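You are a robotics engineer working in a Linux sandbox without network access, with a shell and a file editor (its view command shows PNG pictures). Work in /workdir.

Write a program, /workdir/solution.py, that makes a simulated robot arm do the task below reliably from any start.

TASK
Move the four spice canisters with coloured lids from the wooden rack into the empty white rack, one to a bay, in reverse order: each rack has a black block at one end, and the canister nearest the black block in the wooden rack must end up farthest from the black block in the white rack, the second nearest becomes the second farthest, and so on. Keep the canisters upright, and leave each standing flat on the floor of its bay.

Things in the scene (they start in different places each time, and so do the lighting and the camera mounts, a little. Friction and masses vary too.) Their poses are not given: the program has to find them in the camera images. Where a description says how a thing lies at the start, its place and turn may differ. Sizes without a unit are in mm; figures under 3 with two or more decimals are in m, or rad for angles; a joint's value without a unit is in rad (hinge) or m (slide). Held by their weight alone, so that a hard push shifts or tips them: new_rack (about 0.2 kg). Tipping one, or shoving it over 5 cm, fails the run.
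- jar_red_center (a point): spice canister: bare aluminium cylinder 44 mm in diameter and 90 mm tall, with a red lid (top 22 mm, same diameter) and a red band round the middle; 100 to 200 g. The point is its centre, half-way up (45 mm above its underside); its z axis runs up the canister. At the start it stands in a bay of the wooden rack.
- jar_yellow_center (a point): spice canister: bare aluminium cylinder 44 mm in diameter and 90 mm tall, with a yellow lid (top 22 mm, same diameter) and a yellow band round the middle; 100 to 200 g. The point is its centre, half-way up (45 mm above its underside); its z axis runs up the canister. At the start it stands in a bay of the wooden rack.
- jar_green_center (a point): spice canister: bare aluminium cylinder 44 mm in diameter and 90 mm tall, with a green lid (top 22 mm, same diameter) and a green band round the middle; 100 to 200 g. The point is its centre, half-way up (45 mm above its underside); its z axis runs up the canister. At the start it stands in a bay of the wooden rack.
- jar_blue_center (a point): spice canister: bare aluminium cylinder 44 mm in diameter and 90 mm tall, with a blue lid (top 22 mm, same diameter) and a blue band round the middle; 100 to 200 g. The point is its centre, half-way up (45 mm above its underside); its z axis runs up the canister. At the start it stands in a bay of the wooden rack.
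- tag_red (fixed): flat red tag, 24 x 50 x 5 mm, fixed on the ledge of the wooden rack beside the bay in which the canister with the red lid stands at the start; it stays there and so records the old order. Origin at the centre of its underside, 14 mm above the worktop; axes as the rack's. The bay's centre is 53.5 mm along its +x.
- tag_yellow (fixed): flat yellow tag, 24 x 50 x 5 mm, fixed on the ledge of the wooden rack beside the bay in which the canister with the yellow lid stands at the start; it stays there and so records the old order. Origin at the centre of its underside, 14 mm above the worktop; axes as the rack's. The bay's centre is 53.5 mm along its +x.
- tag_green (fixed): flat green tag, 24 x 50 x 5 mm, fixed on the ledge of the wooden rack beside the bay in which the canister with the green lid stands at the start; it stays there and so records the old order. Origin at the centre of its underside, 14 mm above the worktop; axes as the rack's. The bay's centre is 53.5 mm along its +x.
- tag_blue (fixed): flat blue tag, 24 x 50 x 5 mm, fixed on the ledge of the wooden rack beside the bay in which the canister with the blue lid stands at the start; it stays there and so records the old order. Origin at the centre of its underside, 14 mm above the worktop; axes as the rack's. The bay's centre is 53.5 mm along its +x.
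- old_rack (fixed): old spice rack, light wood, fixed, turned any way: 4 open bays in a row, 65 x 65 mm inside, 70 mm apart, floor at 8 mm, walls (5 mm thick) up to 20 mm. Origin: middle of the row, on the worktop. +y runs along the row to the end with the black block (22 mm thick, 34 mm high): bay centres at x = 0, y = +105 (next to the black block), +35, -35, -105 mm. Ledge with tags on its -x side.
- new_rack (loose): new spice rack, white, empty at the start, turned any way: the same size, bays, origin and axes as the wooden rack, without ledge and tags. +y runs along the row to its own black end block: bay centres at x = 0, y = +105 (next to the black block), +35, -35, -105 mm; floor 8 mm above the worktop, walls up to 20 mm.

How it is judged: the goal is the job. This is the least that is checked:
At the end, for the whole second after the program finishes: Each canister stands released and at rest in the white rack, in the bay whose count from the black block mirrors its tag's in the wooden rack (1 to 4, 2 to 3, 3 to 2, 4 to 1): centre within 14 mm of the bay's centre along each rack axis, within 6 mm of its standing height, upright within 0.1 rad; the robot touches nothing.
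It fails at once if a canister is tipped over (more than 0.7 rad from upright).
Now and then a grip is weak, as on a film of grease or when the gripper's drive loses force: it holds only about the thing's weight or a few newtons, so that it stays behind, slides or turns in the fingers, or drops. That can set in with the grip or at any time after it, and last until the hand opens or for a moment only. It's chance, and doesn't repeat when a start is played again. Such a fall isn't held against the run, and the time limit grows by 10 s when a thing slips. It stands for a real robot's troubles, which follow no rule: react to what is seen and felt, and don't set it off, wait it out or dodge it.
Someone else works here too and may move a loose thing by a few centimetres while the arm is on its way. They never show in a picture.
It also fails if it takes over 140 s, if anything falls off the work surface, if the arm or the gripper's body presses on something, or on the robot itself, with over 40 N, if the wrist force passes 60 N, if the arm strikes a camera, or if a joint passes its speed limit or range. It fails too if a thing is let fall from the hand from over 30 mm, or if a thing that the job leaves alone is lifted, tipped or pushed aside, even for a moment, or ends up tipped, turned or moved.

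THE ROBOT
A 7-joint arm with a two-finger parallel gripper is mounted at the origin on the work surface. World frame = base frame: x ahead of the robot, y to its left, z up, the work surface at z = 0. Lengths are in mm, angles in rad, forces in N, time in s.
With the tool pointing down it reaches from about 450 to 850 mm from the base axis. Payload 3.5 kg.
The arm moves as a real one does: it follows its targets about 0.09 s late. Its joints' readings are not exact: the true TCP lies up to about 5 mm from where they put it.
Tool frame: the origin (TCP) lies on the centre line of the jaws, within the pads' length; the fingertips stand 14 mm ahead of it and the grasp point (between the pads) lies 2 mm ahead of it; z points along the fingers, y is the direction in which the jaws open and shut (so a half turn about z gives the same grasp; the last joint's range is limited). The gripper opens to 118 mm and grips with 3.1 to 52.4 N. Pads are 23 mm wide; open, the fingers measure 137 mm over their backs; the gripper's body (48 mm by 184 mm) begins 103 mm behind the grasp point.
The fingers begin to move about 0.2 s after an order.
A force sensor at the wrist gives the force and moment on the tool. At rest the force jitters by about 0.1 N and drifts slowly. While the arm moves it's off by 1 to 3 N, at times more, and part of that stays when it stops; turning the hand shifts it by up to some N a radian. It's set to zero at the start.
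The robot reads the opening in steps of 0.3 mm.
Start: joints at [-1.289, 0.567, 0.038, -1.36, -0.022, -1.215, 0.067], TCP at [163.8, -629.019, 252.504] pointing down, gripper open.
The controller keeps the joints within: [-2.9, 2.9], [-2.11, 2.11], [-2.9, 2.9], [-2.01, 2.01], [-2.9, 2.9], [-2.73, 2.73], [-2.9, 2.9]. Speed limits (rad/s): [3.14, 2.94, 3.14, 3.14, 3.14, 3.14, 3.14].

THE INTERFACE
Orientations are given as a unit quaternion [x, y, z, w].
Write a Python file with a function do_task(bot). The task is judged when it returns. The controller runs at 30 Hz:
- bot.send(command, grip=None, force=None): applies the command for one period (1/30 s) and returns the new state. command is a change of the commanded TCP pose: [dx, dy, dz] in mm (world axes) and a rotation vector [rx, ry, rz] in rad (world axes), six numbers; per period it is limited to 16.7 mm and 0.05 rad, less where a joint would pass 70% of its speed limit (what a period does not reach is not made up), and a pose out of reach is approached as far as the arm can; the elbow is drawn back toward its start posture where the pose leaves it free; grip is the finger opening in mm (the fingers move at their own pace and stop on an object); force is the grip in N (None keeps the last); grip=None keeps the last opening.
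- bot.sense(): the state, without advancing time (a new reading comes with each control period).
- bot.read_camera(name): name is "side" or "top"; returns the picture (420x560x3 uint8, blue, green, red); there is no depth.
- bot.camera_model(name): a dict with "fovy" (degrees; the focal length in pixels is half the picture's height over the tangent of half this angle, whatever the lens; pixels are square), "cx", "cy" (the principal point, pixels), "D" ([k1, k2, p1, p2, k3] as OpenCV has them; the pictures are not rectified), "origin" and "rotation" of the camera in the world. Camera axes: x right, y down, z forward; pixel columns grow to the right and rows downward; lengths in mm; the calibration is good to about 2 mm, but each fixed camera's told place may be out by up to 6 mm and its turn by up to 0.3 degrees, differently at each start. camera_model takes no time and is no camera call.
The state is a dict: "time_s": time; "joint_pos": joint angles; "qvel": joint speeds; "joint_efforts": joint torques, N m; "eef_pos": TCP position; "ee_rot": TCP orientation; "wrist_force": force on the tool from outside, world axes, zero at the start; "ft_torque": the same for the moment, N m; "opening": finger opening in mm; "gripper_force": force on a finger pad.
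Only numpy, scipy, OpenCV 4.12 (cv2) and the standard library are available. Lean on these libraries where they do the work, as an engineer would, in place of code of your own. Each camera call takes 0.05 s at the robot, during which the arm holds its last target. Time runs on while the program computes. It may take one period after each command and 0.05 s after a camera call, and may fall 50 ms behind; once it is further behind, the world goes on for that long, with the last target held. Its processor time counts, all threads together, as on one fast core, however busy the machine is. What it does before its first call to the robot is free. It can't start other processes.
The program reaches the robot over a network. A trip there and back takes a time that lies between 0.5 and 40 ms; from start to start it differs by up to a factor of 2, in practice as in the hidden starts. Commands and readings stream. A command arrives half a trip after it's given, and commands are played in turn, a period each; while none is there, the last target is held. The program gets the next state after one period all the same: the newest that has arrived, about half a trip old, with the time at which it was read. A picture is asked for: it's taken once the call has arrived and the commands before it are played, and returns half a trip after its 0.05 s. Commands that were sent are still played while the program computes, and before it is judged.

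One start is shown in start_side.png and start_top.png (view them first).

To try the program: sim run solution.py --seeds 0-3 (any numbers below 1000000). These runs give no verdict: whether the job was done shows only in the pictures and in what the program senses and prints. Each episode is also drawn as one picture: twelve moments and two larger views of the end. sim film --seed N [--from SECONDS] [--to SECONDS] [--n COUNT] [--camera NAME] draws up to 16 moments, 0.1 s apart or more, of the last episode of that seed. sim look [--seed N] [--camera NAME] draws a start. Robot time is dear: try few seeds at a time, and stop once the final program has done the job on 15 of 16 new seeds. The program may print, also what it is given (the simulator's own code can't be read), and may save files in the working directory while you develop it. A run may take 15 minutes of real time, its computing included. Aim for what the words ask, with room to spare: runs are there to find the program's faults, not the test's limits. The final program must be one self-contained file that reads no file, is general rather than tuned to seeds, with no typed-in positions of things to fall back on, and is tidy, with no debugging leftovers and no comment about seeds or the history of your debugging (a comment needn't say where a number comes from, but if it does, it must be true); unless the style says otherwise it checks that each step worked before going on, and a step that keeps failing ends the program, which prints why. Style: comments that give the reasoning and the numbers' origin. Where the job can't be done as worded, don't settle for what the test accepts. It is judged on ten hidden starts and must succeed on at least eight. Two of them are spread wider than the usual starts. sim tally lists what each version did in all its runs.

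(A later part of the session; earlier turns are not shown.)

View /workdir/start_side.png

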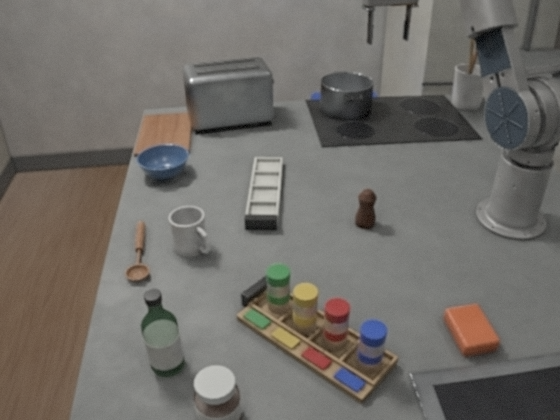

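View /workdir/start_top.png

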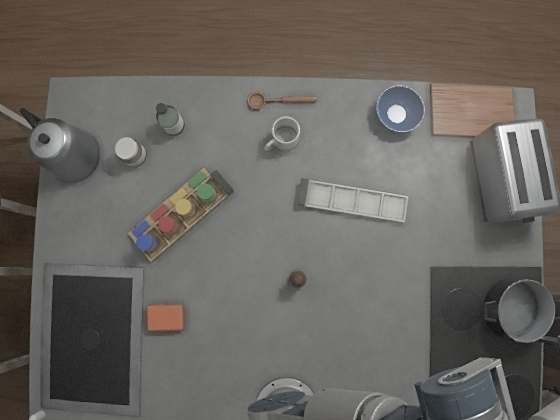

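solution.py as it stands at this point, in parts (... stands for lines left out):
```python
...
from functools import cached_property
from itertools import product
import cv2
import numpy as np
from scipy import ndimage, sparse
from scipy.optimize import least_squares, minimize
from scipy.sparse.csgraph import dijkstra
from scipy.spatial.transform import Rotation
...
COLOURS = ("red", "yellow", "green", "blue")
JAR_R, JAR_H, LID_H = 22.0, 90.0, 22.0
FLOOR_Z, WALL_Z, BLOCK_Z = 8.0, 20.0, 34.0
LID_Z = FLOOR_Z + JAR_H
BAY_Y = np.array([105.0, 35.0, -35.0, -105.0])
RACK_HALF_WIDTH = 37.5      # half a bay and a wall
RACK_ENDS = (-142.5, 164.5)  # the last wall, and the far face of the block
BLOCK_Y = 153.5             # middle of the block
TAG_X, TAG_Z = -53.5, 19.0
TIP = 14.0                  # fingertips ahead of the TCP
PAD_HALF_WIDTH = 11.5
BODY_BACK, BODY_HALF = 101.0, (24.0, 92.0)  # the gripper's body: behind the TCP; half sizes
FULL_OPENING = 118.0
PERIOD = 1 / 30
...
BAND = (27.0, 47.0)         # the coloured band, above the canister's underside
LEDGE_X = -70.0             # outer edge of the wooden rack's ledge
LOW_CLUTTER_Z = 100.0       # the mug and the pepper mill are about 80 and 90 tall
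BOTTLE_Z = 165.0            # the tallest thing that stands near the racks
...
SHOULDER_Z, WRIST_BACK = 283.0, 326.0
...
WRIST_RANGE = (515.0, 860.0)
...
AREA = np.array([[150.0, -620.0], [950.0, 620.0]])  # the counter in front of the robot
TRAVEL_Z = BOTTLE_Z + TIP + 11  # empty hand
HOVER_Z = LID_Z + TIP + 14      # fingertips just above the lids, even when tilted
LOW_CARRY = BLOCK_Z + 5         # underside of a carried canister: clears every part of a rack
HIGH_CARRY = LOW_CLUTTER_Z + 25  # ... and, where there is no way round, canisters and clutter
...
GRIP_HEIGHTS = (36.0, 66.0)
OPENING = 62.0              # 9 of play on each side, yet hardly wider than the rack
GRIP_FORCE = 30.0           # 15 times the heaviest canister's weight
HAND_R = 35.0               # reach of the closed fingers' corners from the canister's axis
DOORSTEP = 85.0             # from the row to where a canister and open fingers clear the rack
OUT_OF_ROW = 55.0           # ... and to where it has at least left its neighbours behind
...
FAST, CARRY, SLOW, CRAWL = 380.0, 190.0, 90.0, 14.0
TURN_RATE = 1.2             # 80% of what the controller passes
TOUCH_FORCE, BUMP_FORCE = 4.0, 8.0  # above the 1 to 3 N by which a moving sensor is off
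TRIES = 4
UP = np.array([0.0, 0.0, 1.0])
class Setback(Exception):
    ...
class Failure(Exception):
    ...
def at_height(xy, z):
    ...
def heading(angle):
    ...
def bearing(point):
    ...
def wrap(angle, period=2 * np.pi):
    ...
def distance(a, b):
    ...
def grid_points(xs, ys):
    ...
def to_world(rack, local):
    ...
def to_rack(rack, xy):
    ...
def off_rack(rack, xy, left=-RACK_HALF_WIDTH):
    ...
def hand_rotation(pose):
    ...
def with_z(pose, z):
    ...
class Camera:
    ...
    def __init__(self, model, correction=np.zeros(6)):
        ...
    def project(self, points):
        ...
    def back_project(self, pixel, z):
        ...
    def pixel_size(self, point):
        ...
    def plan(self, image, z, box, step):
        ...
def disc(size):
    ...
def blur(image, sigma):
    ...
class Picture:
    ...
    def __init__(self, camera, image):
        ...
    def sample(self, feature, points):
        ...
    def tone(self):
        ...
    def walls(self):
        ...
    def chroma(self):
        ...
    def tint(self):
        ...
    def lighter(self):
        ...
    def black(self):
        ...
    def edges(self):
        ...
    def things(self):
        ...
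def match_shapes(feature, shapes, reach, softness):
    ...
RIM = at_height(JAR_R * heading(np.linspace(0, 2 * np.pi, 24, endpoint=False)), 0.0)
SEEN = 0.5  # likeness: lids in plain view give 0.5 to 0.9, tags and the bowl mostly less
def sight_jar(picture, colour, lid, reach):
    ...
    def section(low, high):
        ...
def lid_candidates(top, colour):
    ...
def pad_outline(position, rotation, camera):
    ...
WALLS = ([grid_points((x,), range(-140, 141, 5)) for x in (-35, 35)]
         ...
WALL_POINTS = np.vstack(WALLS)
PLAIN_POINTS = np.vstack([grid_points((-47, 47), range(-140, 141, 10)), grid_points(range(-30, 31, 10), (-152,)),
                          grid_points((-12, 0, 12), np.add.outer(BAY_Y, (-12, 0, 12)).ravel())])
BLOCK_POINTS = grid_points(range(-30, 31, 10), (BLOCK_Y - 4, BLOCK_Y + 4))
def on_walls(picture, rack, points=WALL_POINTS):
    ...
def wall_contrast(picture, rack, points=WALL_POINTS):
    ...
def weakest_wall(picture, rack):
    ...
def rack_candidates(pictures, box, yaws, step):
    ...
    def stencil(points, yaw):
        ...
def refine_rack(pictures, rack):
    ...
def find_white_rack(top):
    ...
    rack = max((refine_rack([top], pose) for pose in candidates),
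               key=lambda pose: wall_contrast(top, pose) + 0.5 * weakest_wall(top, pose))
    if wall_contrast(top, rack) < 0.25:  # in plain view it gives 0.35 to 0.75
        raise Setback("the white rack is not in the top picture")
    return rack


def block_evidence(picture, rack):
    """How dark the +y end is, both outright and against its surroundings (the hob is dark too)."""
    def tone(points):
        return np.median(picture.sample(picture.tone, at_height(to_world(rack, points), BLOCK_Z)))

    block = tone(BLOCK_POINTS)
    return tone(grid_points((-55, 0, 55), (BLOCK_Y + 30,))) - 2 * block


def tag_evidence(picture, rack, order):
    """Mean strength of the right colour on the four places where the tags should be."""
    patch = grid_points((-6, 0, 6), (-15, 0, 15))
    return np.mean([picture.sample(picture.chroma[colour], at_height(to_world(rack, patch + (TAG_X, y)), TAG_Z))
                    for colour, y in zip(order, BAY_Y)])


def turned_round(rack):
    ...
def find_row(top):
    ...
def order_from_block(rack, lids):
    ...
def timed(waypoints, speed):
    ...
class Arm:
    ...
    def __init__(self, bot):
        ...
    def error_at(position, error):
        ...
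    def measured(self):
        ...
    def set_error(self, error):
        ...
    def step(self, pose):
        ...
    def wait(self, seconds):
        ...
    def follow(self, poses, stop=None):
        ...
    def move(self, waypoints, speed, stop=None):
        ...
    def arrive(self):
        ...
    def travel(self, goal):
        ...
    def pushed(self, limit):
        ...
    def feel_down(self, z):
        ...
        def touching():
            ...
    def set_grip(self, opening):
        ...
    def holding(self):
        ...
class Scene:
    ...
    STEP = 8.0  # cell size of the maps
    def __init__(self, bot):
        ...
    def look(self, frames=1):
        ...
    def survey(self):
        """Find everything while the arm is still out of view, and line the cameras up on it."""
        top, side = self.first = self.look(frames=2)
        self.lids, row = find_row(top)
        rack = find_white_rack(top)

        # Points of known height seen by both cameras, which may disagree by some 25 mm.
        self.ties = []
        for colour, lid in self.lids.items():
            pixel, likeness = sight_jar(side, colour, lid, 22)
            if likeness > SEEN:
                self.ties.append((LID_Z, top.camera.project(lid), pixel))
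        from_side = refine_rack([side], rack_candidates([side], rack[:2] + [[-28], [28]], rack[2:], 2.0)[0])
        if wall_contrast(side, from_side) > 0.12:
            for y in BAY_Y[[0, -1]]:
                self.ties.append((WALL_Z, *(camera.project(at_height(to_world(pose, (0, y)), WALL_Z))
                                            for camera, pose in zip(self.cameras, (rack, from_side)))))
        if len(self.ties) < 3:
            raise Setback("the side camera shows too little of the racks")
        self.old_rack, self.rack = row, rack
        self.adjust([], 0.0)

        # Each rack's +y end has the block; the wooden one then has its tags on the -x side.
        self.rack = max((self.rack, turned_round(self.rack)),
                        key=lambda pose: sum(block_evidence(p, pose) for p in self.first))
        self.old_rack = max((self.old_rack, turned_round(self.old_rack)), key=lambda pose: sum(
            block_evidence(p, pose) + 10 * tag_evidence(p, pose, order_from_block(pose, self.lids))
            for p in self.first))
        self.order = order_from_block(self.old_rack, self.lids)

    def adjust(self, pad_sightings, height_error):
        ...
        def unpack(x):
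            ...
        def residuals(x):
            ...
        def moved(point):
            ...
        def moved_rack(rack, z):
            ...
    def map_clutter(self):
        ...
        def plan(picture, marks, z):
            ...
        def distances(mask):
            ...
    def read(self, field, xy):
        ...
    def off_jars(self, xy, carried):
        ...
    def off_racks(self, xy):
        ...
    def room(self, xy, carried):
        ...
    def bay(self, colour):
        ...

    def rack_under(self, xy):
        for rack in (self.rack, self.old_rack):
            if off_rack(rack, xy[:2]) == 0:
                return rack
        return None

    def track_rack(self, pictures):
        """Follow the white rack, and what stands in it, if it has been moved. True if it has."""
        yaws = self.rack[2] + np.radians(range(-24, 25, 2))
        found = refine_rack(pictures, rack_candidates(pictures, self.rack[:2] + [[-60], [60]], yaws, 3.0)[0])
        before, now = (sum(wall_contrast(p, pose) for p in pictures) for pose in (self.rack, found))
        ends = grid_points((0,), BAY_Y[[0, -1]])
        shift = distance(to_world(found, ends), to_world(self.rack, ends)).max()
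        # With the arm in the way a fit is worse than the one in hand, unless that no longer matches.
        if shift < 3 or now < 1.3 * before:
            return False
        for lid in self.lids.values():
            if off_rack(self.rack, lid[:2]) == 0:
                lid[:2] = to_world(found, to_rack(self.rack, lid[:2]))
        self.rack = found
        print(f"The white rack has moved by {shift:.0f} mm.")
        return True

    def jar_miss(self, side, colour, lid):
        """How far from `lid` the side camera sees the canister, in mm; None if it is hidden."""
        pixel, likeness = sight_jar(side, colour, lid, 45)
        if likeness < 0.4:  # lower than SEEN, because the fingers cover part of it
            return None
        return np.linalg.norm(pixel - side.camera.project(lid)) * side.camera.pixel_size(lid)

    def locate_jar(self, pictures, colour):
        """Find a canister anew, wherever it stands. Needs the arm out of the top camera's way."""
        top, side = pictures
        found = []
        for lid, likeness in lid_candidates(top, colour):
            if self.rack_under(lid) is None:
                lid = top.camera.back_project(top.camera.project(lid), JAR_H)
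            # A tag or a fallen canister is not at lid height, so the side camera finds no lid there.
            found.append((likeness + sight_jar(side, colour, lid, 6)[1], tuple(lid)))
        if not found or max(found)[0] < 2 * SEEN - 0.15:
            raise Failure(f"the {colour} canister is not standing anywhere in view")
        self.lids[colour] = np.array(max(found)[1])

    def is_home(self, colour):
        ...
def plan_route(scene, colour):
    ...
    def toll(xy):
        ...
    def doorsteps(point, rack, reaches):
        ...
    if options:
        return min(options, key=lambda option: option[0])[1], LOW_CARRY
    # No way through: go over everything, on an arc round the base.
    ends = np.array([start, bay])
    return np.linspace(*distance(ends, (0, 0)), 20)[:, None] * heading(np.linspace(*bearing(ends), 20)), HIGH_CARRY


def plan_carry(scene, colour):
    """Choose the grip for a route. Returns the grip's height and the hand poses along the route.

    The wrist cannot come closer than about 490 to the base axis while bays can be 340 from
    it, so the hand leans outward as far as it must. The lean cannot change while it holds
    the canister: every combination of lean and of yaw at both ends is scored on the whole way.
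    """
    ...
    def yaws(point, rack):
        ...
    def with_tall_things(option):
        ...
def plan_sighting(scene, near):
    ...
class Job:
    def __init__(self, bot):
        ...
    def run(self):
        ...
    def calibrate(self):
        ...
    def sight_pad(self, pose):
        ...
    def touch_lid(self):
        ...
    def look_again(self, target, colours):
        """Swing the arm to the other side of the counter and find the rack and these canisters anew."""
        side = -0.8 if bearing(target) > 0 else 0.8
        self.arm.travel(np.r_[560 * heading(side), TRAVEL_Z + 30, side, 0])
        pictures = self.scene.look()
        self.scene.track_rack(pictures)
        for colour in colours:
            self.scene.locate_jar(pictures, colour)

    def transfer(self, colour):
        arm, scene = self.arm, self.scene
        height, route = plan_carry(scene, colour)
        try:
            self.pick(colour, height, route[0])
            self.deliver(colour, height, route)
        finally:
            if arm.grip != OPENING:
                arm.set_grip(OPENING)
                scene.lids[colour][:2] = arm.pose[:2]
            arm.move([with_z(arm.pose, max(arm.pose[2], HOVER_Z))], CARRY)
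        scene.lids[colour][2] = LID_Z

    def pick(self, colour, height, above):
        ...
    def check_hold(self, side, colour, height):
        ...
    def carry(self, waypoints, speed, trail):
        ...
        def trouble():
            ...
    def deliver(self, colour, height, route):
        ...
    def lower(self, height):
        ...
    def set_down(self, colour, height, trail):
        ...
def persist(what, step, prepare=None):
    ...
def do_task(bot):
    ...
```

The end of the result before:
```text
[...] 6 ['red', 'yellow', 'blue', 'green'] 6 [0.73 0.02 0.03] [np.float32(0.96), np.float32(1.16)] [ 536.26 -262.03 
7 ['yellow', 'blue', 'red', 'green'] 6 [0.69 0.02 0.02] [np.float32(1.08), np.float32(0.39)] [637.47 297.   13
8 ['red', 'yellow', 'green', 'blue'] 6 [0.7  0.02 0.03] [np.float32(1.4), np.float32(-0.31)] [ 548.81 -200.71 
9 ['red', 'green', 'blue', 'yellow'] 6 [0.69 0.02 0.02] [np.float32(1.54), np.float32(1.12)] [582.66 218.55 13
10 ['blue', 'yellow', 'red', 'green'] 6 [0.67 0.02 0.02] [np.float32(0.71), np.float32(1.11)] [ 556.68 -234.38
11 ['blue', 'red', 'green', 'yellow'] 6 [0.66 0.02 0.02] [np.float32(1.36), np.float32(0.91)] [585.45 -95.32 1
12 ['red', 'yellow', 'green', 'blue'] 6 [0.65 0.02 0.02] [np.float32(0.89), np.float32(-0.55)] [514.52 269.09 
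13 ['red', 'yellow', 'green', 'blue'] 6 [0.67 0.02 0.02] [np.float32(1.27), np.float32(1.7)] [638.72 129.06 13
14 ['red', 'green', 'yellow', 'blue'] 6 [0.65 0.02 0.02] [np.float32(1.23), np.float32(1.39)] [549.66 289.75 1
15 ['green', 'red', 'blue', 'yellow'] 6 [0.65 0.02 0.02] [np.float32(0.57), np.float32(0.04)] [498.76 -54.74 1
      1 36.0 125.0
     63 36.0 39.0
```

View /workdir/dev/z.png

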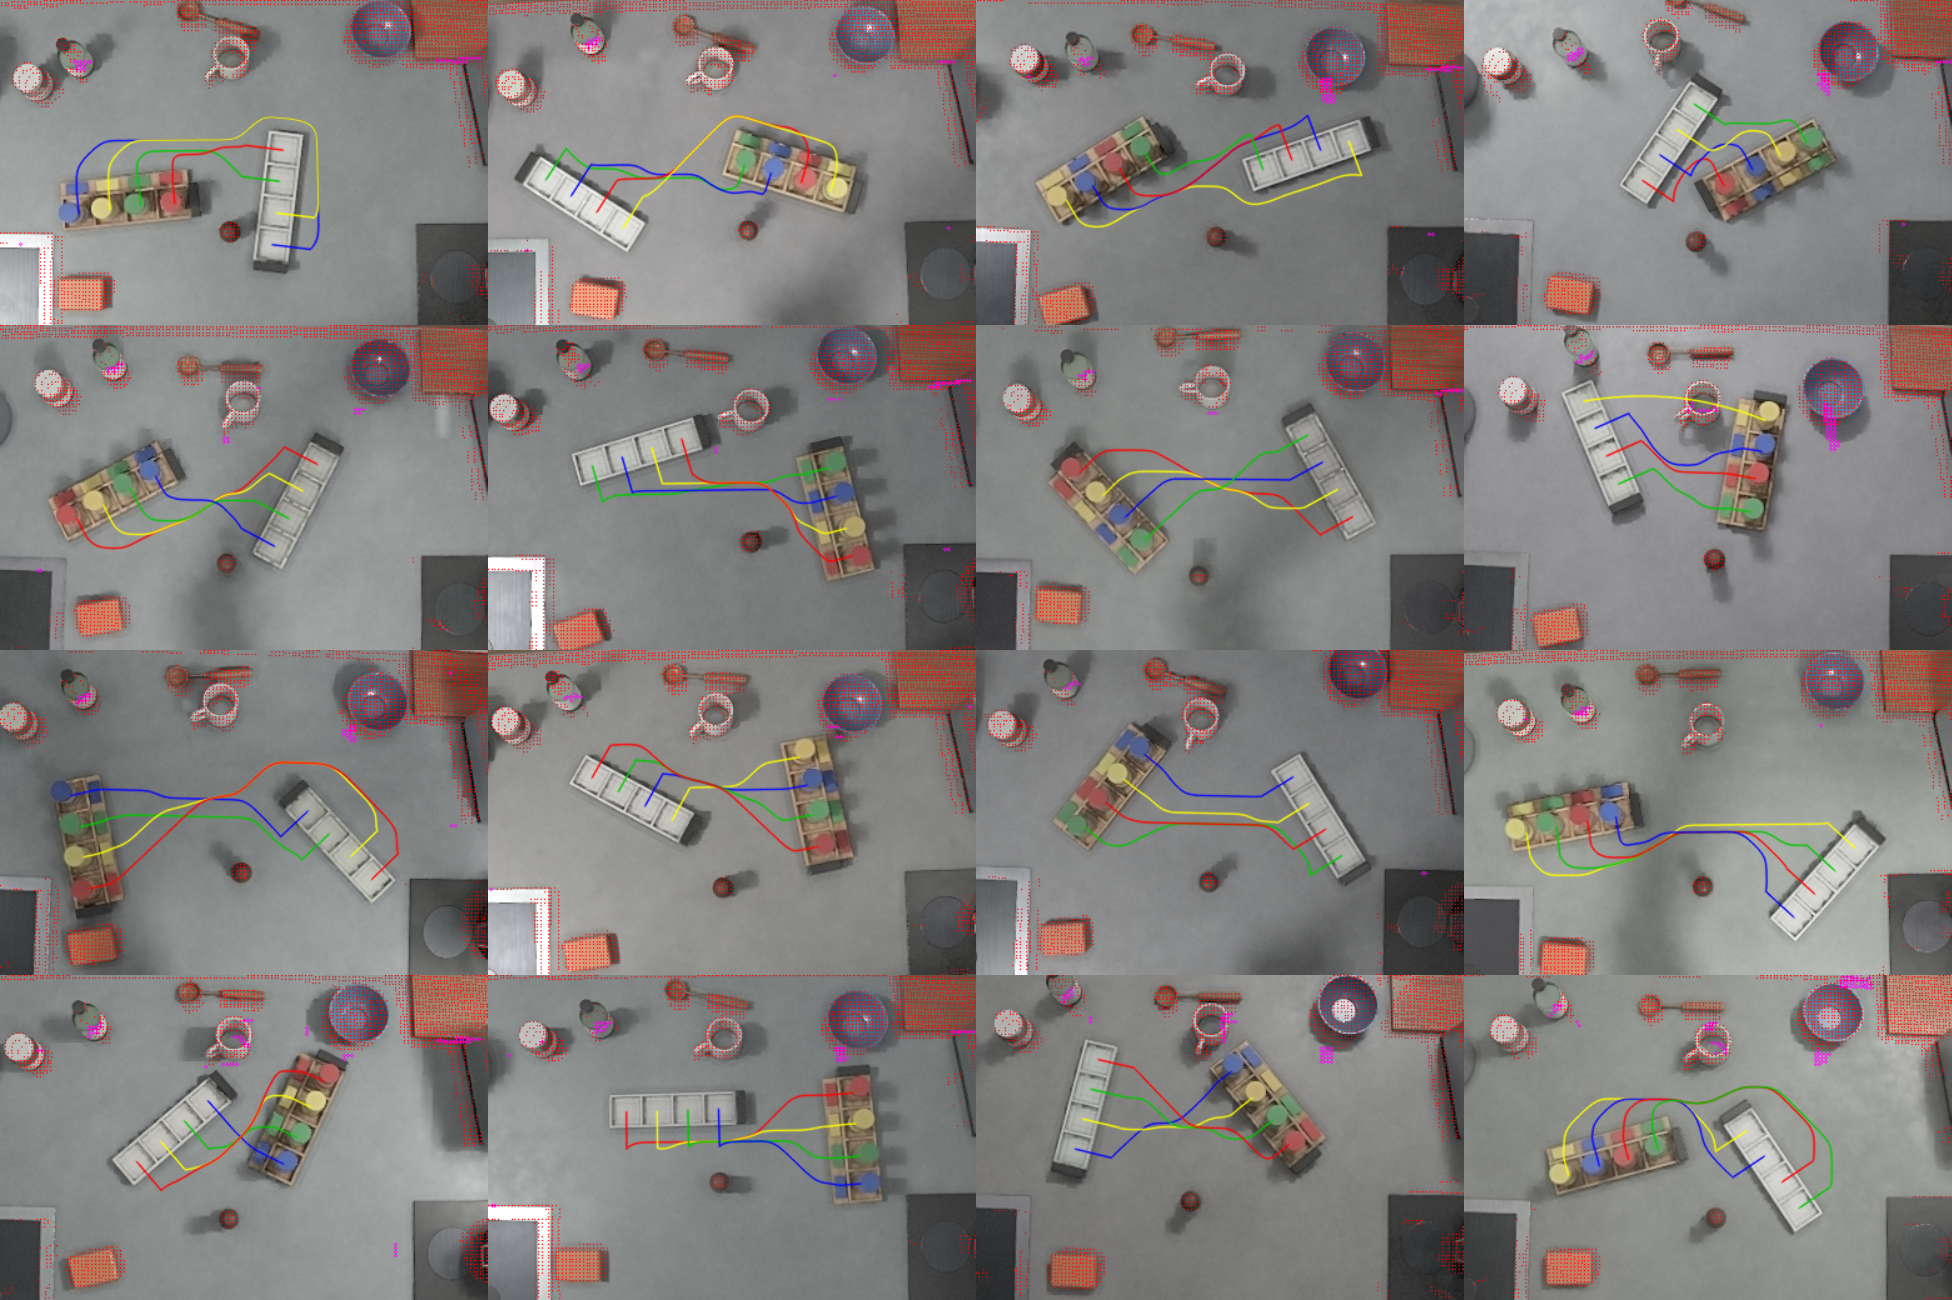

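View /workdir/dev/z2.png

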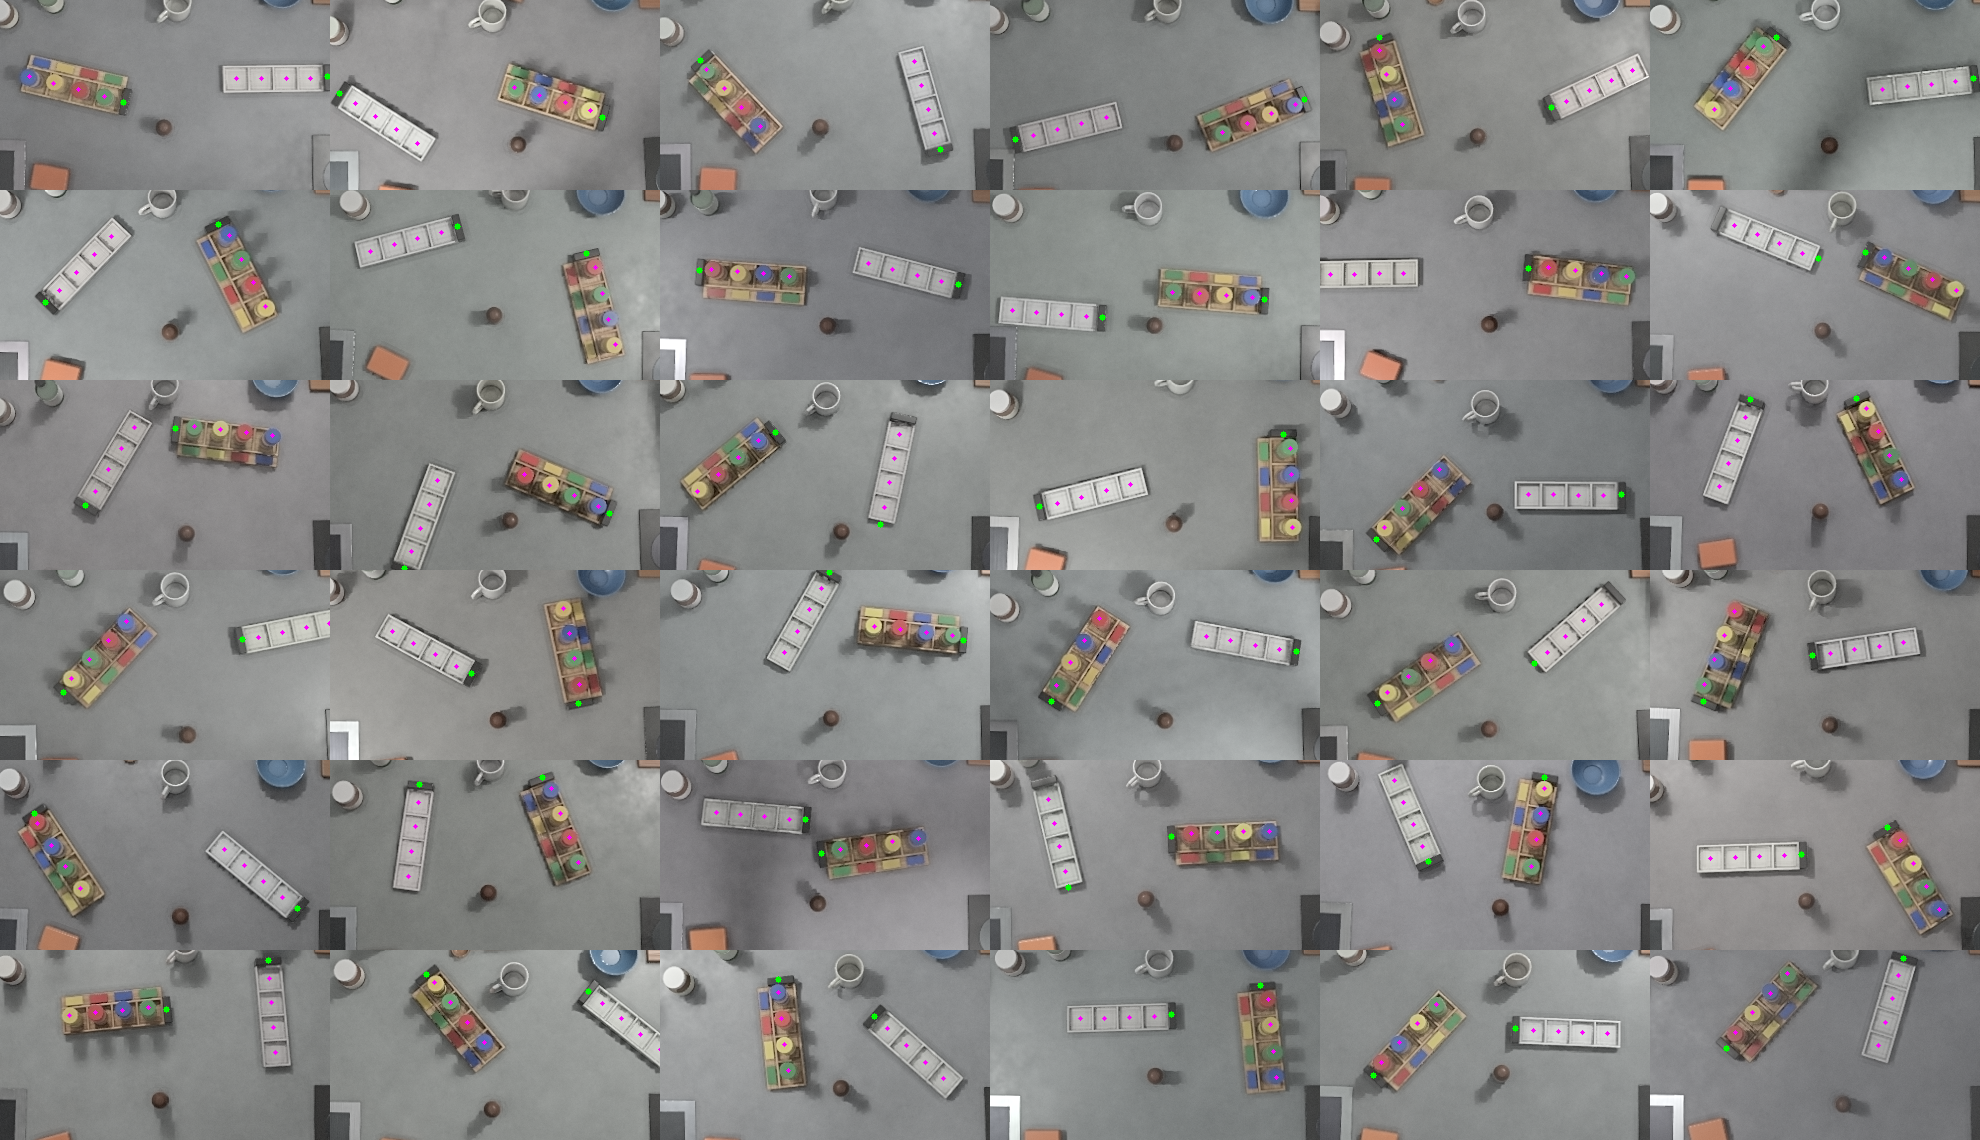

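```bash
cd /workdir; for s in $(seq 120 239); do for c in top side; do p=$(sim look --seed $s --camera $c | awk '{print $2}'); mv $p dev/looks/${c}_$s.png; done; done
cat > dev/mk.py <<'E'
# approximate camera models for the free start pictures, from the lids and the rack
import sys,pickle; sys.path.insert(0,'.')
from solution import *
from multiprocessing import Pool
cv2.setNumThreads(1)
def nom(c):
    ms=[pickle.load(open(f'dev/data/s{s}.pkl','rb'))[c+'_m'] for s in range(16)]
    m=dict(ms[0]); m['origin']=np.mean([k['origin'] for k in ms],0); m['rotation']=Rotation.from_quat([k['rotation'] for k in ms]).mean().as_quat(); return m
M=[nom('top'),nom('side')]
def one(s):
    im=[cv2.imread(f'dev/looks/{c}_{s}.png') for c in('top','side')]
    t,sd=[Picture(Camera(m),i) for m,i in zip(M,im)]
    r=find_white_rack(t); L,o=find_row(t); ties=[(LID_Z,t.camera.project(l),sight_jar(sd,c,l,60)[0]) for c,l in L.items()]
    sg=np.tile([12]*3+[.012]*3,2)
    def solve():
        def f(x):
            a,b=Camera(M[0],(x*sg)[:6]),Camera(M[1],(x*sg)[6:])
            return np.r_[np.concatenate([(b.back_project(v,z)-a.back_project(u,z))[:2] for z,u,v in ties]),x]
        x=least_squares(f,np.zeros(12),loss='soft_l1').x*sg; t.camera,sd.camera=Camera(M[0],x[:6]),Camera(M[1],x[6:])
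    solve(); r=find_white_rack(t)
    r2=refine_rack([sd],rack_candidates([sd],r[:2]+[[-28],[28]],r[2]+np.radians([-2,0,2]),2.)[0])
    for y in(105,-105): ties.append((WALL_Z,*[p.camera.project(at_height(to_world(k,[0,y]),WALL_Z)) for p,k in((t,r),(sd,r2))]))
    solve(); d={}
    for c,p,m,i in zip(('top','side'),(t,sd),M,im):
        d[c]=[i,i]; d[c+'_m']=dict(m,origin=p.camera.origin,rotation=Rotation.from_matrix(p.camera.R).as_quat())
    pickle.dump(d,open(f'dev/data/s{s}.pkl','wb'))
with Pool(4) as P: P.map(one,range(16,240))
E
python3 dev/mk.py
cat > dev/t7.py <<'E'
import sys,pickle; sys.path.insert(0,'.')
from solution import *
from multiprocessing import Pool
cv2.setNumThreads(1)
np.set_printoptions(precision=2,suppress=True,linewidth=200)
class B:
    def __init__(s,d): s.d=d; s.n=0
    def camera_model(s,c): return s.d[c+'_m']
    def read_camera(s,c): s.n+=1; return s.d[c][s.n%2]
def one(s):
    sc=Scene(B(pickle.load(open(f'dev/data/s{s}.pkl','rb')))); sc.survey()
    return sc.cameras,sc.rack,sc.old_rack,sc.lids
if __name__=='__main__':
    with Pool(4) as P: o=P.map(one,range(240))
    pickle.dump(o,open('dev/data/surv.pkl','wb'))
E
python3 dev/t7.py
cat > dev/t8.py <<'E'
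import sys,pickle; sys.path.insert(0,'.')
from solution import *
np.set_printoptions(precision=2,suppress=True,linewidth=200)
o=pickle.load(open('dev/data/surv.pkl','rb')); F=[];tiles=[]
def faces(p,r):
    loc=to_rack(r,p.camera.origin[:2]); 
    pts=[(np.sign(loc[0])*37.5,y,z) for y in(148,153.5,159) for z in(8,14,20,26)]
    pts+=[(x,164.5,z) for x in range(-30,31,10) for z in(10,17,24)] if loc[1]>165 else [(x,142.5,27) for x in range(-30,31,5)]
    pts=np.array(pts); return -np.percentile(p.sample(p.tone,np.c_[to_world(r,pts[:,:2]),pts[:,2]]),30)
def endwall(p,r): return -on_walls(p,r,grid_points(range(-30,31,5),(140,)))
def outline(p,r):
    # outline of the block's top
    inn=np.vstack([grid_points(range(-30,31,6),(160.5,)),grid_points((-33.5,),(148,153,158)),grid_points((33.5,),(148,153,158))])
    out=np.vstack([grid_points(range(-30,31,6),(168.5,)),grid_points((-41.5,),(148,153,158)),grid_points((41.5,),(148,153,158))])
    return np.abs(p.sample(p.tone,at_height(to_world(r,inn),34))-p.sample(p.tone,at_height(to_world(r,out),34))).mean()
for s,(cams,r,_,_) in enumerate(o):
    P=[Picture(c,cv2.imread(f'dev/looks/{n}_{s}.png')) for c,n in zip(cams,('top','side'))]
    F.append([f(p,r)-f(p,turned_round(r)) for f,p in((block_evidence,P[0]),(block_evidence,P[1]),(faces,P[1]),(endwall,P[0]),(outline,P[0]))])
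    t=[]
    for p in P:
        c=p.camera.project(at_height(r[:2],20)); v=p.image.astype('u1').copy()
        cv2.circle(v,tuple(np.int32(p.camera.project(at_height(to_world(r,[0,195]),34)))),2,(0,255,0),-1)
        t.append(cv2.resize(cv2.getRectSubPix(v,(220,160),tuple(c)),None,fx=1.5,fy=1.5))
    tiles.append(np.hstack(t))
F=np.array(F); print(np.percentile(F,[0,1,2,5,50],axis=0))
b=list(dict.fromkeys(np.argsort(F[:,:3],0)[:12].ravel()))[:21]
for k in b: print(k,F[k])
cv2.imwrite('dev/z.png',np.vstack([np.hstack([tiles[k] for k in b[i:i+3]]) for i in range(0,len(b)-2,3)]))
E
python3 dev/t8.py
```

View /workdir/dev/z.png

```text
[[-0.97 -0.55 -1.58 -0.7  -0.14]
 [-0.73 -0.39 -0.12 -0.37 -0.07]
 [-0.38 -0.34  0.13 -0.17 -0.03]
 [-0.16 -0.13  0.26 -0.08  0.04]
 [ 0.89  1.07  0.73  0.39  0.27]]
50 [-0.97  1.36 -1.58 -0.7  -0.13]
12 [ 0.89 -0.55  0.65  0.27  0.52]
187 [-0.92  1.29  0.69 -0.05 -0.01]
52 [ 0.98 -0.5   0.71  0.33  0.41]
69 [-0.77  0.99 -0.5  -0.68 -0.14]
104 [ 1.68 -0.4   1.27  0.71  0.43]
60 [ 0.83  0.08 -0.24  0.5   0.33]
226 [-0.66  2.89  0.67  0.23 -0.06]
68 [ 0.78 -0.38  0.69  0.73  0.11]
220 [ 0.77 -0.15  0.06  0.49  0.3 ]
207 [-0.38  0.66  0.84  0.16  0.06]
117 [ 0.68 -0.36  0.66  0.28  0.3 ]
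227 [0.96 1.02 0.12 0.64 0.26]
93 [-0.37  1.1   0.73  0.3  -0.  ]
229 [ 1.08 -0.33  0.95  0.36  0.36]
70 [0.15 0.89 0.13 0.17 0.22]
235 [-0.36  1.31  0.76  0.11  0.07]
83 [ 0.59 -0.33  0.63  0.56  0.25]
149 [-0.2   0.75  0.15  0.51  0.05]
214 [-0.23  0.38  0.15  0.43 -0.03]
8 [ 1.38 -0.32  0.94  0.68  0.3 ]
```

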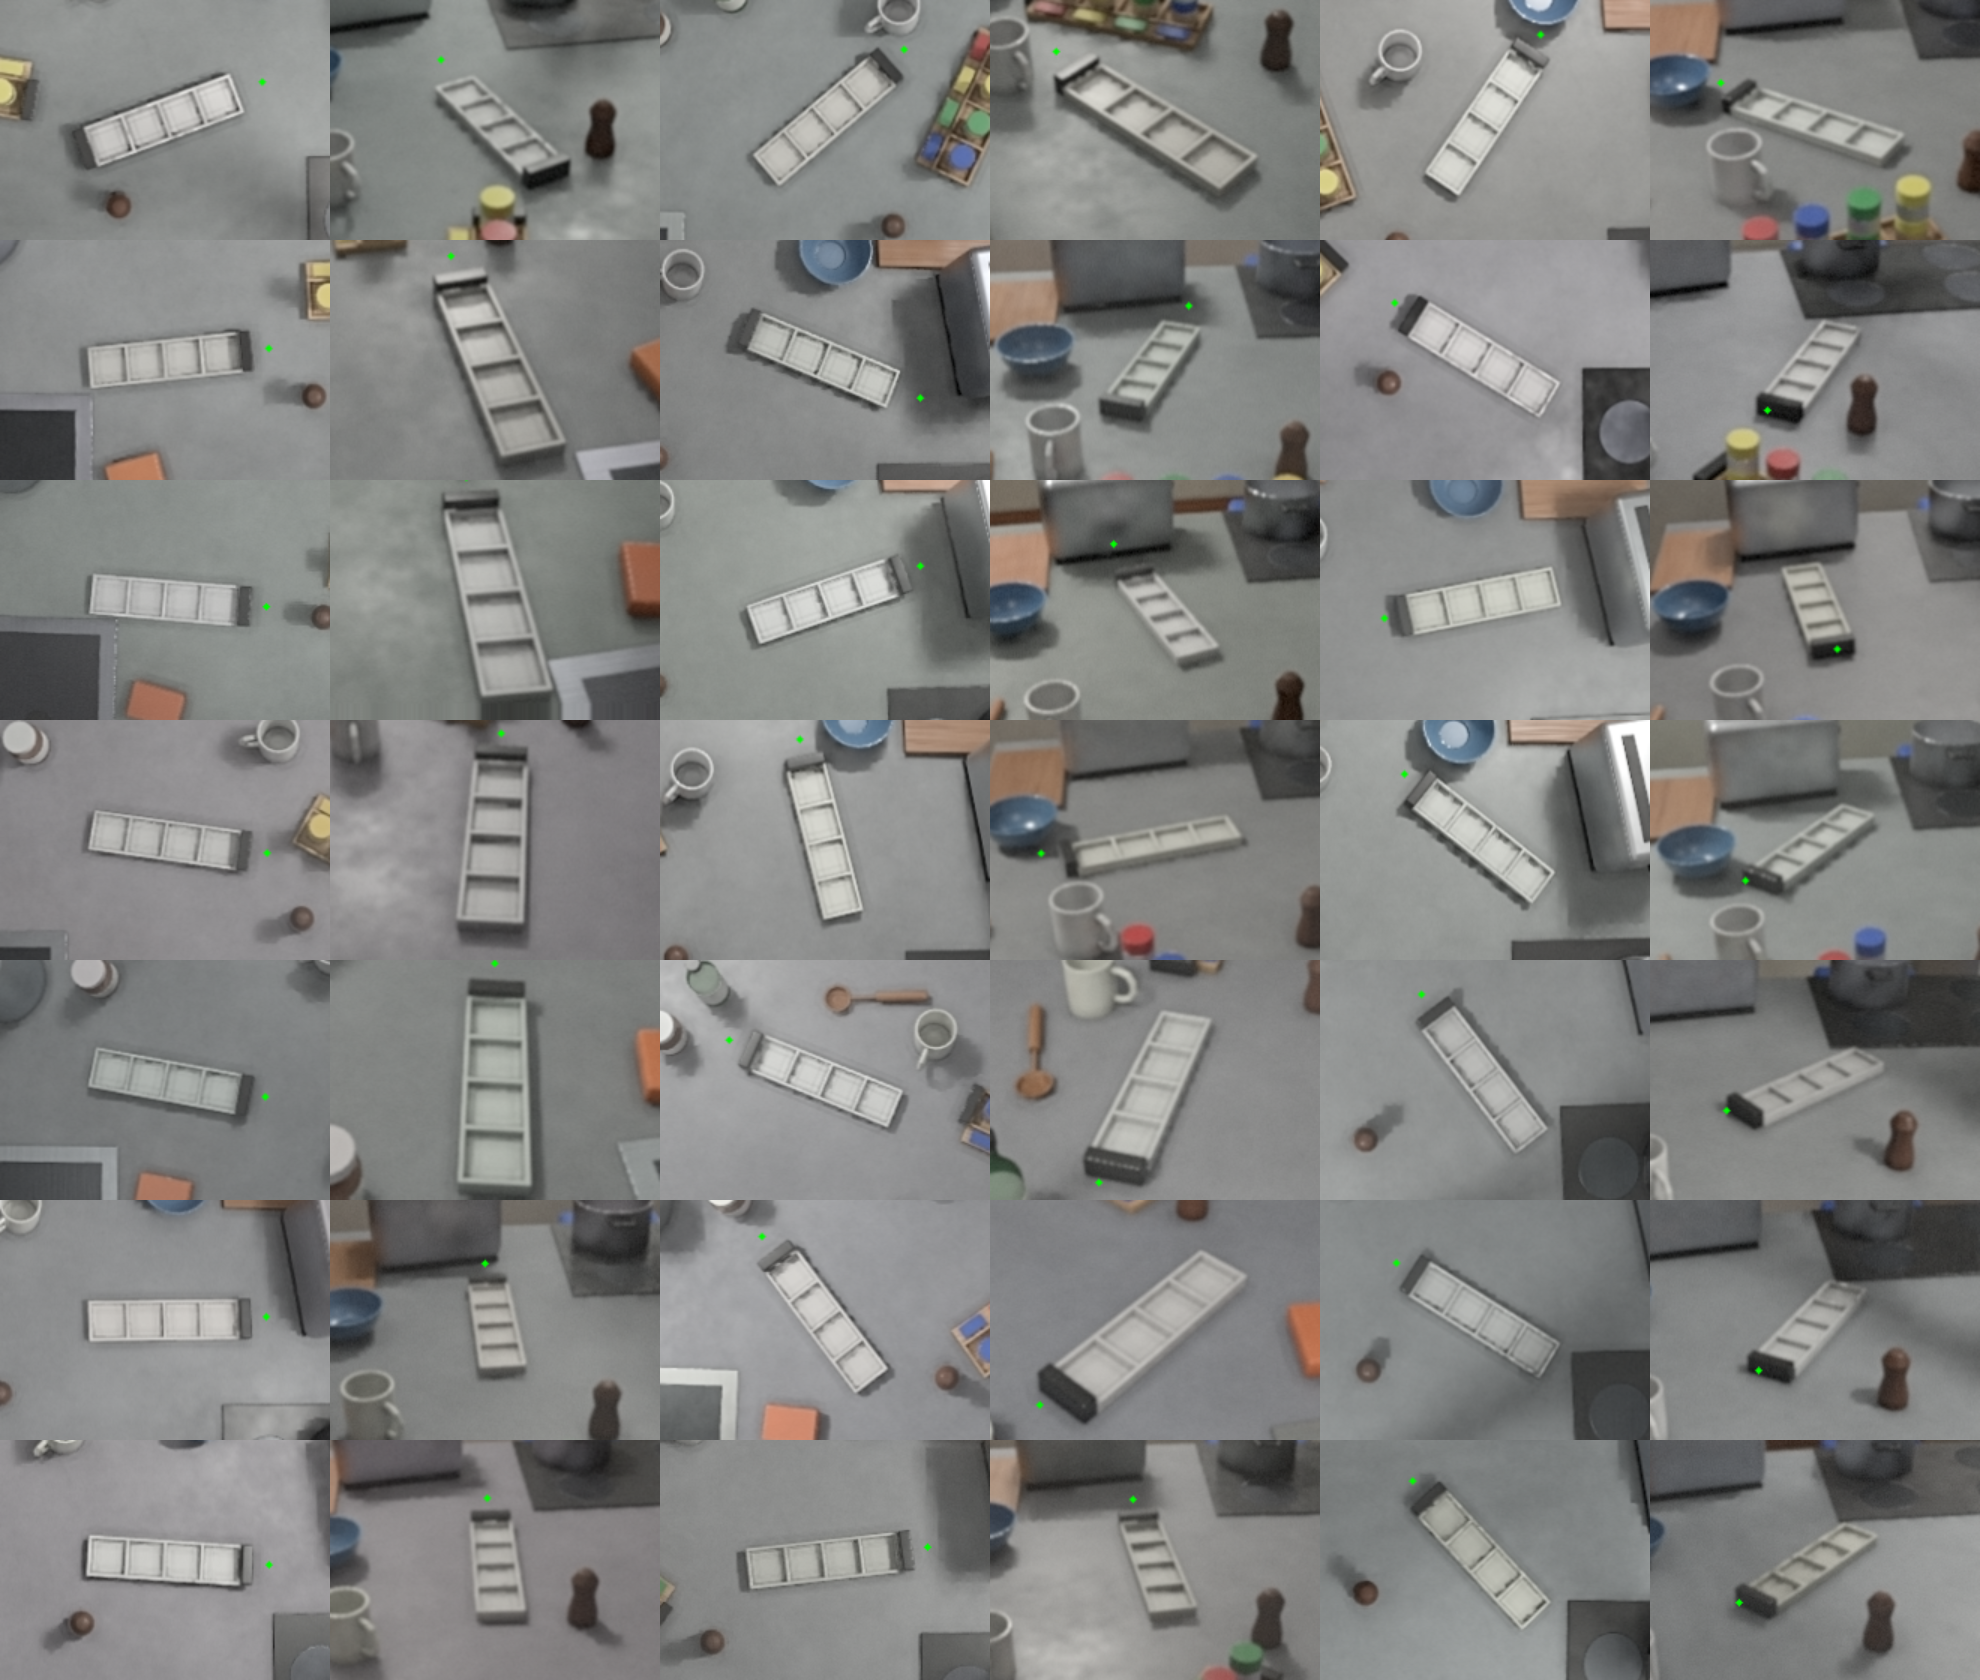

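```bash
cd /workdir; python3 - <<'E'
s=open('solution.py').read()
def rep(a,b):
    global s
    assert s.count(a)==1,a
    s=s.replace(a,b)
i=s.index("def block_evidence"); j=s.index("def tag_evidence")
s=s[:i]+'''def block_evidence(pictures, rack):
    """Signs that the white rack's block is at the +y end, to be compared with the other end.

    Darkness from above is not enough: glare can turn the block's top grey, and a shadow or
    the hob can lie at the other end. Its upright faces stay black, though.
    """
    top, side = pictures

    def tones(picture, points, heights):
        return picture.sample(picture.tone, np.vstack([at_height(to_world(rack, points), z) for z in heights]))

    across = range(-30, 31, 5)
    eye = to_rack(rack, side.camera.origin[:2])
    flank = tones(side, grid_points((np.sign(eye[0]) * RACK_HALF_WIDTH,), BLOCK_Y + np.array([-5, 0, 5])), (8, 14, 20, 26))
    if eye[1] > RACK_ENDS[1]:
        face = tones(side, grid_points(across, RACK_ENDS[1:]), (12, 22))
    else:  # only the strip above the wall shows
        face = tones(side, grid_points(across, (-RACK_ENDS[0],)), ((WALL_Z + BLOCK_Z) / 2,))
    black_faces = -np.percentile(np.r_[flank, face], 30)
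    black_top = -sum(np.median(tones(picture, BLOCK_POINTS, (BLOCK_Z,))) for picture in pictures) / 2
    # The wall against the block makes no bright line of its own.
    no_wall = -on_walls(top, rack, grid_points(across, (140,)))
    return black_faces + black_top + no_wall


'''+s[j:]
i=s.index("        # Each rack's +y end"); j=s.index("        self.order =")
s=s[:i]+'''        # Which end is +y? The wooden rack's tags tell, since they lie on its -x side.
        self.rack = max((self.rack, turned_round(self.rack)), key=lambda pose: block_evidence(self.first, pose))
        self.old_rack = max((self.old_rack, turned_round(self.old_rack)),
                            key=lambda pose: tag_evidence(top, pose, order_from_block(pose, self.lids)))
'''+s[j:]
open('solution.py','w').write(s)
E
cp dev/data/surv.pkl dev/data/surv0.pkl; python3 dev/t7.py; cat > dev/t9.py <<'E'
import sys,pickle; sys.path.insert(0,'.')
from solution import *
np.set_printoptions(precision=2,suppress=True,linewidth=200)
o=pickle.load(open('dev/data/surv.pkl','rb')); o0=pickle.load(open('dev/data/surv0.pkl','rb')); F=[]
for s,(cams,r,k,L) in enumerate(o):
    P=[Picture(c,cv2.imread(f'dev/looks/{n}_{s}.png')) for c,n in zip(cams,('top','side'))]
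    te=lambda o:tag_evidence(P[0],o,order_from_block(o,L))
    F.append([block_evidence(P,r)-block_evidence(P,turned_round(r)),te(k)-te(turned_round(k)),wall_contrast(P[1],r),np.abs(to_rack(k,np.array([L[c][:2] for c in order_from_block(k,L)]))-grid_points([0],BAY_Y)).max(),min(sight_jar(P[0],c,l,6)[1]+sight_jar(P[1],c,l,6)[1] for c,l in L.items())])
    if abs(wrap(r[2]-o0[s][1][2]))>1 or abs(wrap(k[2]-o0[s][2][2]))>1: print('flipped',s)
F=np.array(F); print(np.percentile(F,[0,1,2,5,50,100],axis=0),np.argsort(F,0)[:3].T)
E
python3 dev/t9.py
cat > dev/harness.py <<'E'

import pickle as _pk, time as _t, builtins as _b
_do=do_task
class _Rec:
    def __init__(s,bot): s.bot=bot; s.log=[]; s.pics=[]; s.ev=[]
    def send(s,*a):
        st=s.bot.send(*a); s.log.append((st,np.array(a[0]),a[1])); return st
    def sense(s): return s.bot.sense()
    def camera_model(s,n): return s.bot.camera_model(n)
    def read_camera(s,n):
        im=s.bot.read_camera(n); s.pics.append((n,s.bot.sense(),im)); return im
def do_task(bot):
    r=_Rec(bot); np.set_printoptions(precision=2,suppress=True,linewidth=200); keep={}
    T=lambda:'%6.1f'%bot.sense()['time_s']
    def spy(o,name,fmt):
        f=getattr(o,name) if not isinstance(o,dict) else o[name]
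        def g(*a,**k):
            n=len(r.pics); v=f(*a,**k); m=fmt(a,v)
            if m: _b.print(T(),name,m)
            return v
        (o.__setitem__ if isinstance(o,dict) else lambda n,g:setattr(o,n,g))(name,g)
    def rec(kind,*a): r.ev.append((kind,len(r.pics),len(r.log),_pk.loads(_pk.dumps(a))))
    def adj(a,v):
        keep['scene']=a[0]; sd=a[0].cameras[1]
        return (v,[(sd.project(p+Arm.error_at(p,v))-px).round(2).tolist() for p,px in a[1]])
    spy(Scene,'adjust',adj)
    def jm(a,v):
        rec('jar',a[2],a[3]); px,l=sight_jar(a[1],a[2],a[3],45); return '%s %s %.2f'%(a[2],((px-a[1].camera.project(a[3]))*a[1].camera.pixel_size(a[3])).round(1),l)
    spy(Scene,'jar_miss',jm)
    spy(Scene,'track_rack',lambda a,v:rec('rack',a[0].rack) or '%s %s'%(v,np.array([wall_contrast(p,a[0].rack) for p in a[1]])))
    spy(Scene,'locate_jar',lambda a,v:'%s off bay %s'%(a[2],to_rack(a[0].rack,a[0].lids[a[2]][:2])-to_rack(a[0].rack,a[0].bay(a[2]))))
    spy(Arm,'feel_down',lambda a,v:str(v))
    spy(globals(),'plan_carry',lambda a,v:'%s h%d z%d tilt %.2f'%(a[1],v[0],v[1][0,2]-v[0],v[1][0,4]))
    try: _do(r)
    finally:
        _b.print(T(),'end')
        _pk.dump(dict(log=r.log,pics=r.pics,ev=r.ev,cams=[(c.K,c.D,c.origin,c.R) for c in keep['scene'].cameras],models=keep['scene'].models),open('/workdir/dev/data/r_%d.pkl'%int(_t.time()*1000),'wb'))
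E
cat > dev/go.sh <<'E'
cd /workdir; cat solution.py dev/harness.py $2 > dev/run.py; sim run dev/run.py --seeds $1
python3 - <<'P'
import pickle,glob,cv2,numpy as np,os
L={int(f.split('_')[-1][:-4]):cv2.imread(f)[::4,::4].astype(int) for f in glob.glob('dev/looks/top_*.png')}
for f in sorted(glob.glob('dev/data/r_*.pkl')):
    im=pickle.load(open(f,'rb'))['pics'][0][2][::4,::4]
    s=min(L,key=lambda s:np.abs(L[s]-im).mean()); os.rename(f,f'dev/data/run{s}.pkl')
P
E
bash dev/go.sh 4
```

```text
flipped 50
flipped 69
[[ 0.35  0.21  0.18  0.97  0.68]
 [ 0.48  0.26  0.19  1.01  1.11]
 [ 0.62  0.3   0.2   1.33  1.17]
 [ 0.79  0.31  0.22  1.79  1.23]
 [ 1.66  0.41  0.4   3.51  1.42]
 [ 2.86  0.54  0.61 14.58  1.67]] [[161  60 154]
 [139  25  98]
 [138  10 218]
 [220 162 138]
 [139  73 230]]
seed 4: ran (129.48 s, 2.56 s of it while the program computed)
  peaks (forces smoothed over 0.04 s; joint_speed as a share of its limit): {'wrist_N': 28.64, 'joint_speed': 0.37}
  printed:
       1.1 adjust (array([0., 0., 0.]), [])
    Order from the block in the wooden rack: blue, green, yellow, red
       6.4 adjust (array([-0.51, -1.54,  0.  ]), [[-0.08, -0.26], [0.13, 0.19]])
       8.4 feel_down 113.68061678285223
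       8.9 adjust (array([-0.51, -1.79, -1.68]), [[-0.02, -0.13], [0.08, 0.21]])
       8.9 plan_carry red h36 z39 tilt 0.00
      11.4 jar_miss red [-0.5  0. ] 0.66
      14.5 jar_miss red [-1.2 -0.4] 0.40
      18.4 track_rack False [0.34 0.34]
      18.4 jar_miss red [0.4 2.4] 0.45
      19.9 track_rack False [0.08 0.34]
      19.9 jar_miss red [1.5 1.5] 0.45
      22.3 feel_down None
      23.0 feel_down None
    Setback in moving the red canister: no floor was felt under it.
      27.9 track_rack False [0.59 0.35]
      27.9 locate_jar red off bay [-0.2  -4.48]
      28.0 plan_carry red h36 z39 tilt 0.00
      31.2 jar_miss red [-0.1  2.3] 0.68
      34.3 jar_miss red [-1.6  2. ] 0.44
      35.5 track_rack False [0.35 0.38]
      35.5 jar_miss red [-1.4  1.9] 0.42
      37.0 track_rack False [0.06 0.35]
      37.0 jar_miss red [-1.6  1.2] 0.43
      39.4 feel_down None
      40.2 feel_down None
    Setback in moving the red canister: no floor was felt under it.
      45.0 track_rack False [0.58 0.36]
      45.0 locate_jar red off bay [-0.32  0.84]
      45.1 plan_carry red h36 z39 tilt 0.00
      48.3 jar_miss red [0.1 2.4] 0.68
      51.4 jar_miss red [-0.5  0.9] 0.41
      52.6 track_rack False [0.35 0.38]
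      52.6 jar_miss red [-1.1  1.4] 0.42
      54.1 track_rack False [0.06 0.35]
      54.1 jar_miss red [-0.8  0.8] 0.43
      56.4 feel_down 43.0807403106238
      58.0 plan_carry yellow h36 z39 tilt 0.09
      61.1 jar_miss yellow [ 0.8 -0.4] 0.71
      65.6 feel_down 41.86496189230331
    Setback in moving the yellow canister: it bumped into something.
      70.3 track_rack False [0.59 0.36]
      70.3 locate_jar yellow off bay [-389.3  -241.01]
      70.4 plan_carry yellow h36 z39 tilt 0.09
      73.4 jar_miss yellow [-0.4 -0.3] 0.70
      76.6 jar_miss yellow [ 2.9 -1.2] 0.48
      79.7 track_rack False [0.33 0.28]
      79.7 jar_miss yellow [2.  1.5] 0.45
      82.0 track_rack False [0.08 0.31]
      82.0 jar_miss yellow [3.  0.9] 0.44
      84.3 feel_down 41.83354671750595
      85.9 plan_carry green h36 z39 tilt 0.09
      89.3 jar_miss green [ 1.4 -0.9] 0.62
      92.5 jar_miss green [ 1.4 -0.1] 0.52
      95.0 track_rack False [0.46 0.25]
      95.0 jar_miss green [-0.8  2.9] 0.45
      96.5 track_rack False [0.11 0.3 ]
      96.5 jar_miss green [0.3 2.8] 0.45
      98.8 feel_down 44.22881944752915
     100.3 plan_carry blue h36 z39 tilt 0.27
     102.9 jar_miss blue [-0.1  0.5] 0.65
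     107.2 feel_down 41.844737213419926
    Setback in moving the blue canister: it bumped into something.
     111.5 track_rack False [0.68 0.3 ]
     111.5 locate_jar blue off bay [-310.96   13.73]
     111.6 plan_carry blue h36 z39 tilt 0.27
     114.5 jar_miss blue [0.  0.5] 0.65
     117.6 jar_miss blue [ 1.9 -0.5] 0.68
     120.3 track_rack False [0.5  0.24]
     120.3 jar_miss blue [1.3 0.8] 0.60
     121.8 track_rack False [0.19 0.27]
     121.8 jar_miss blue [2.6 0.4] 0.62
     124.0 feel_down 41.454085843498916
     127.9 track_rack False [0.73 0.32]
     127.9 locate_jar red off bay [-0.49  0.96]
     127.9 locate_jar yellow off bay [-4.68 -3.82]
     128.0 locate_jar green off bay [-1.71 -2.22]
     128.0 locate_jar blue off bay [-3.54 -4.07]
    All four canisters stand in their bays.
     128.0 end
seed 4 drawn, picture: /workdir/pics/film_18_4.png
1 run
```

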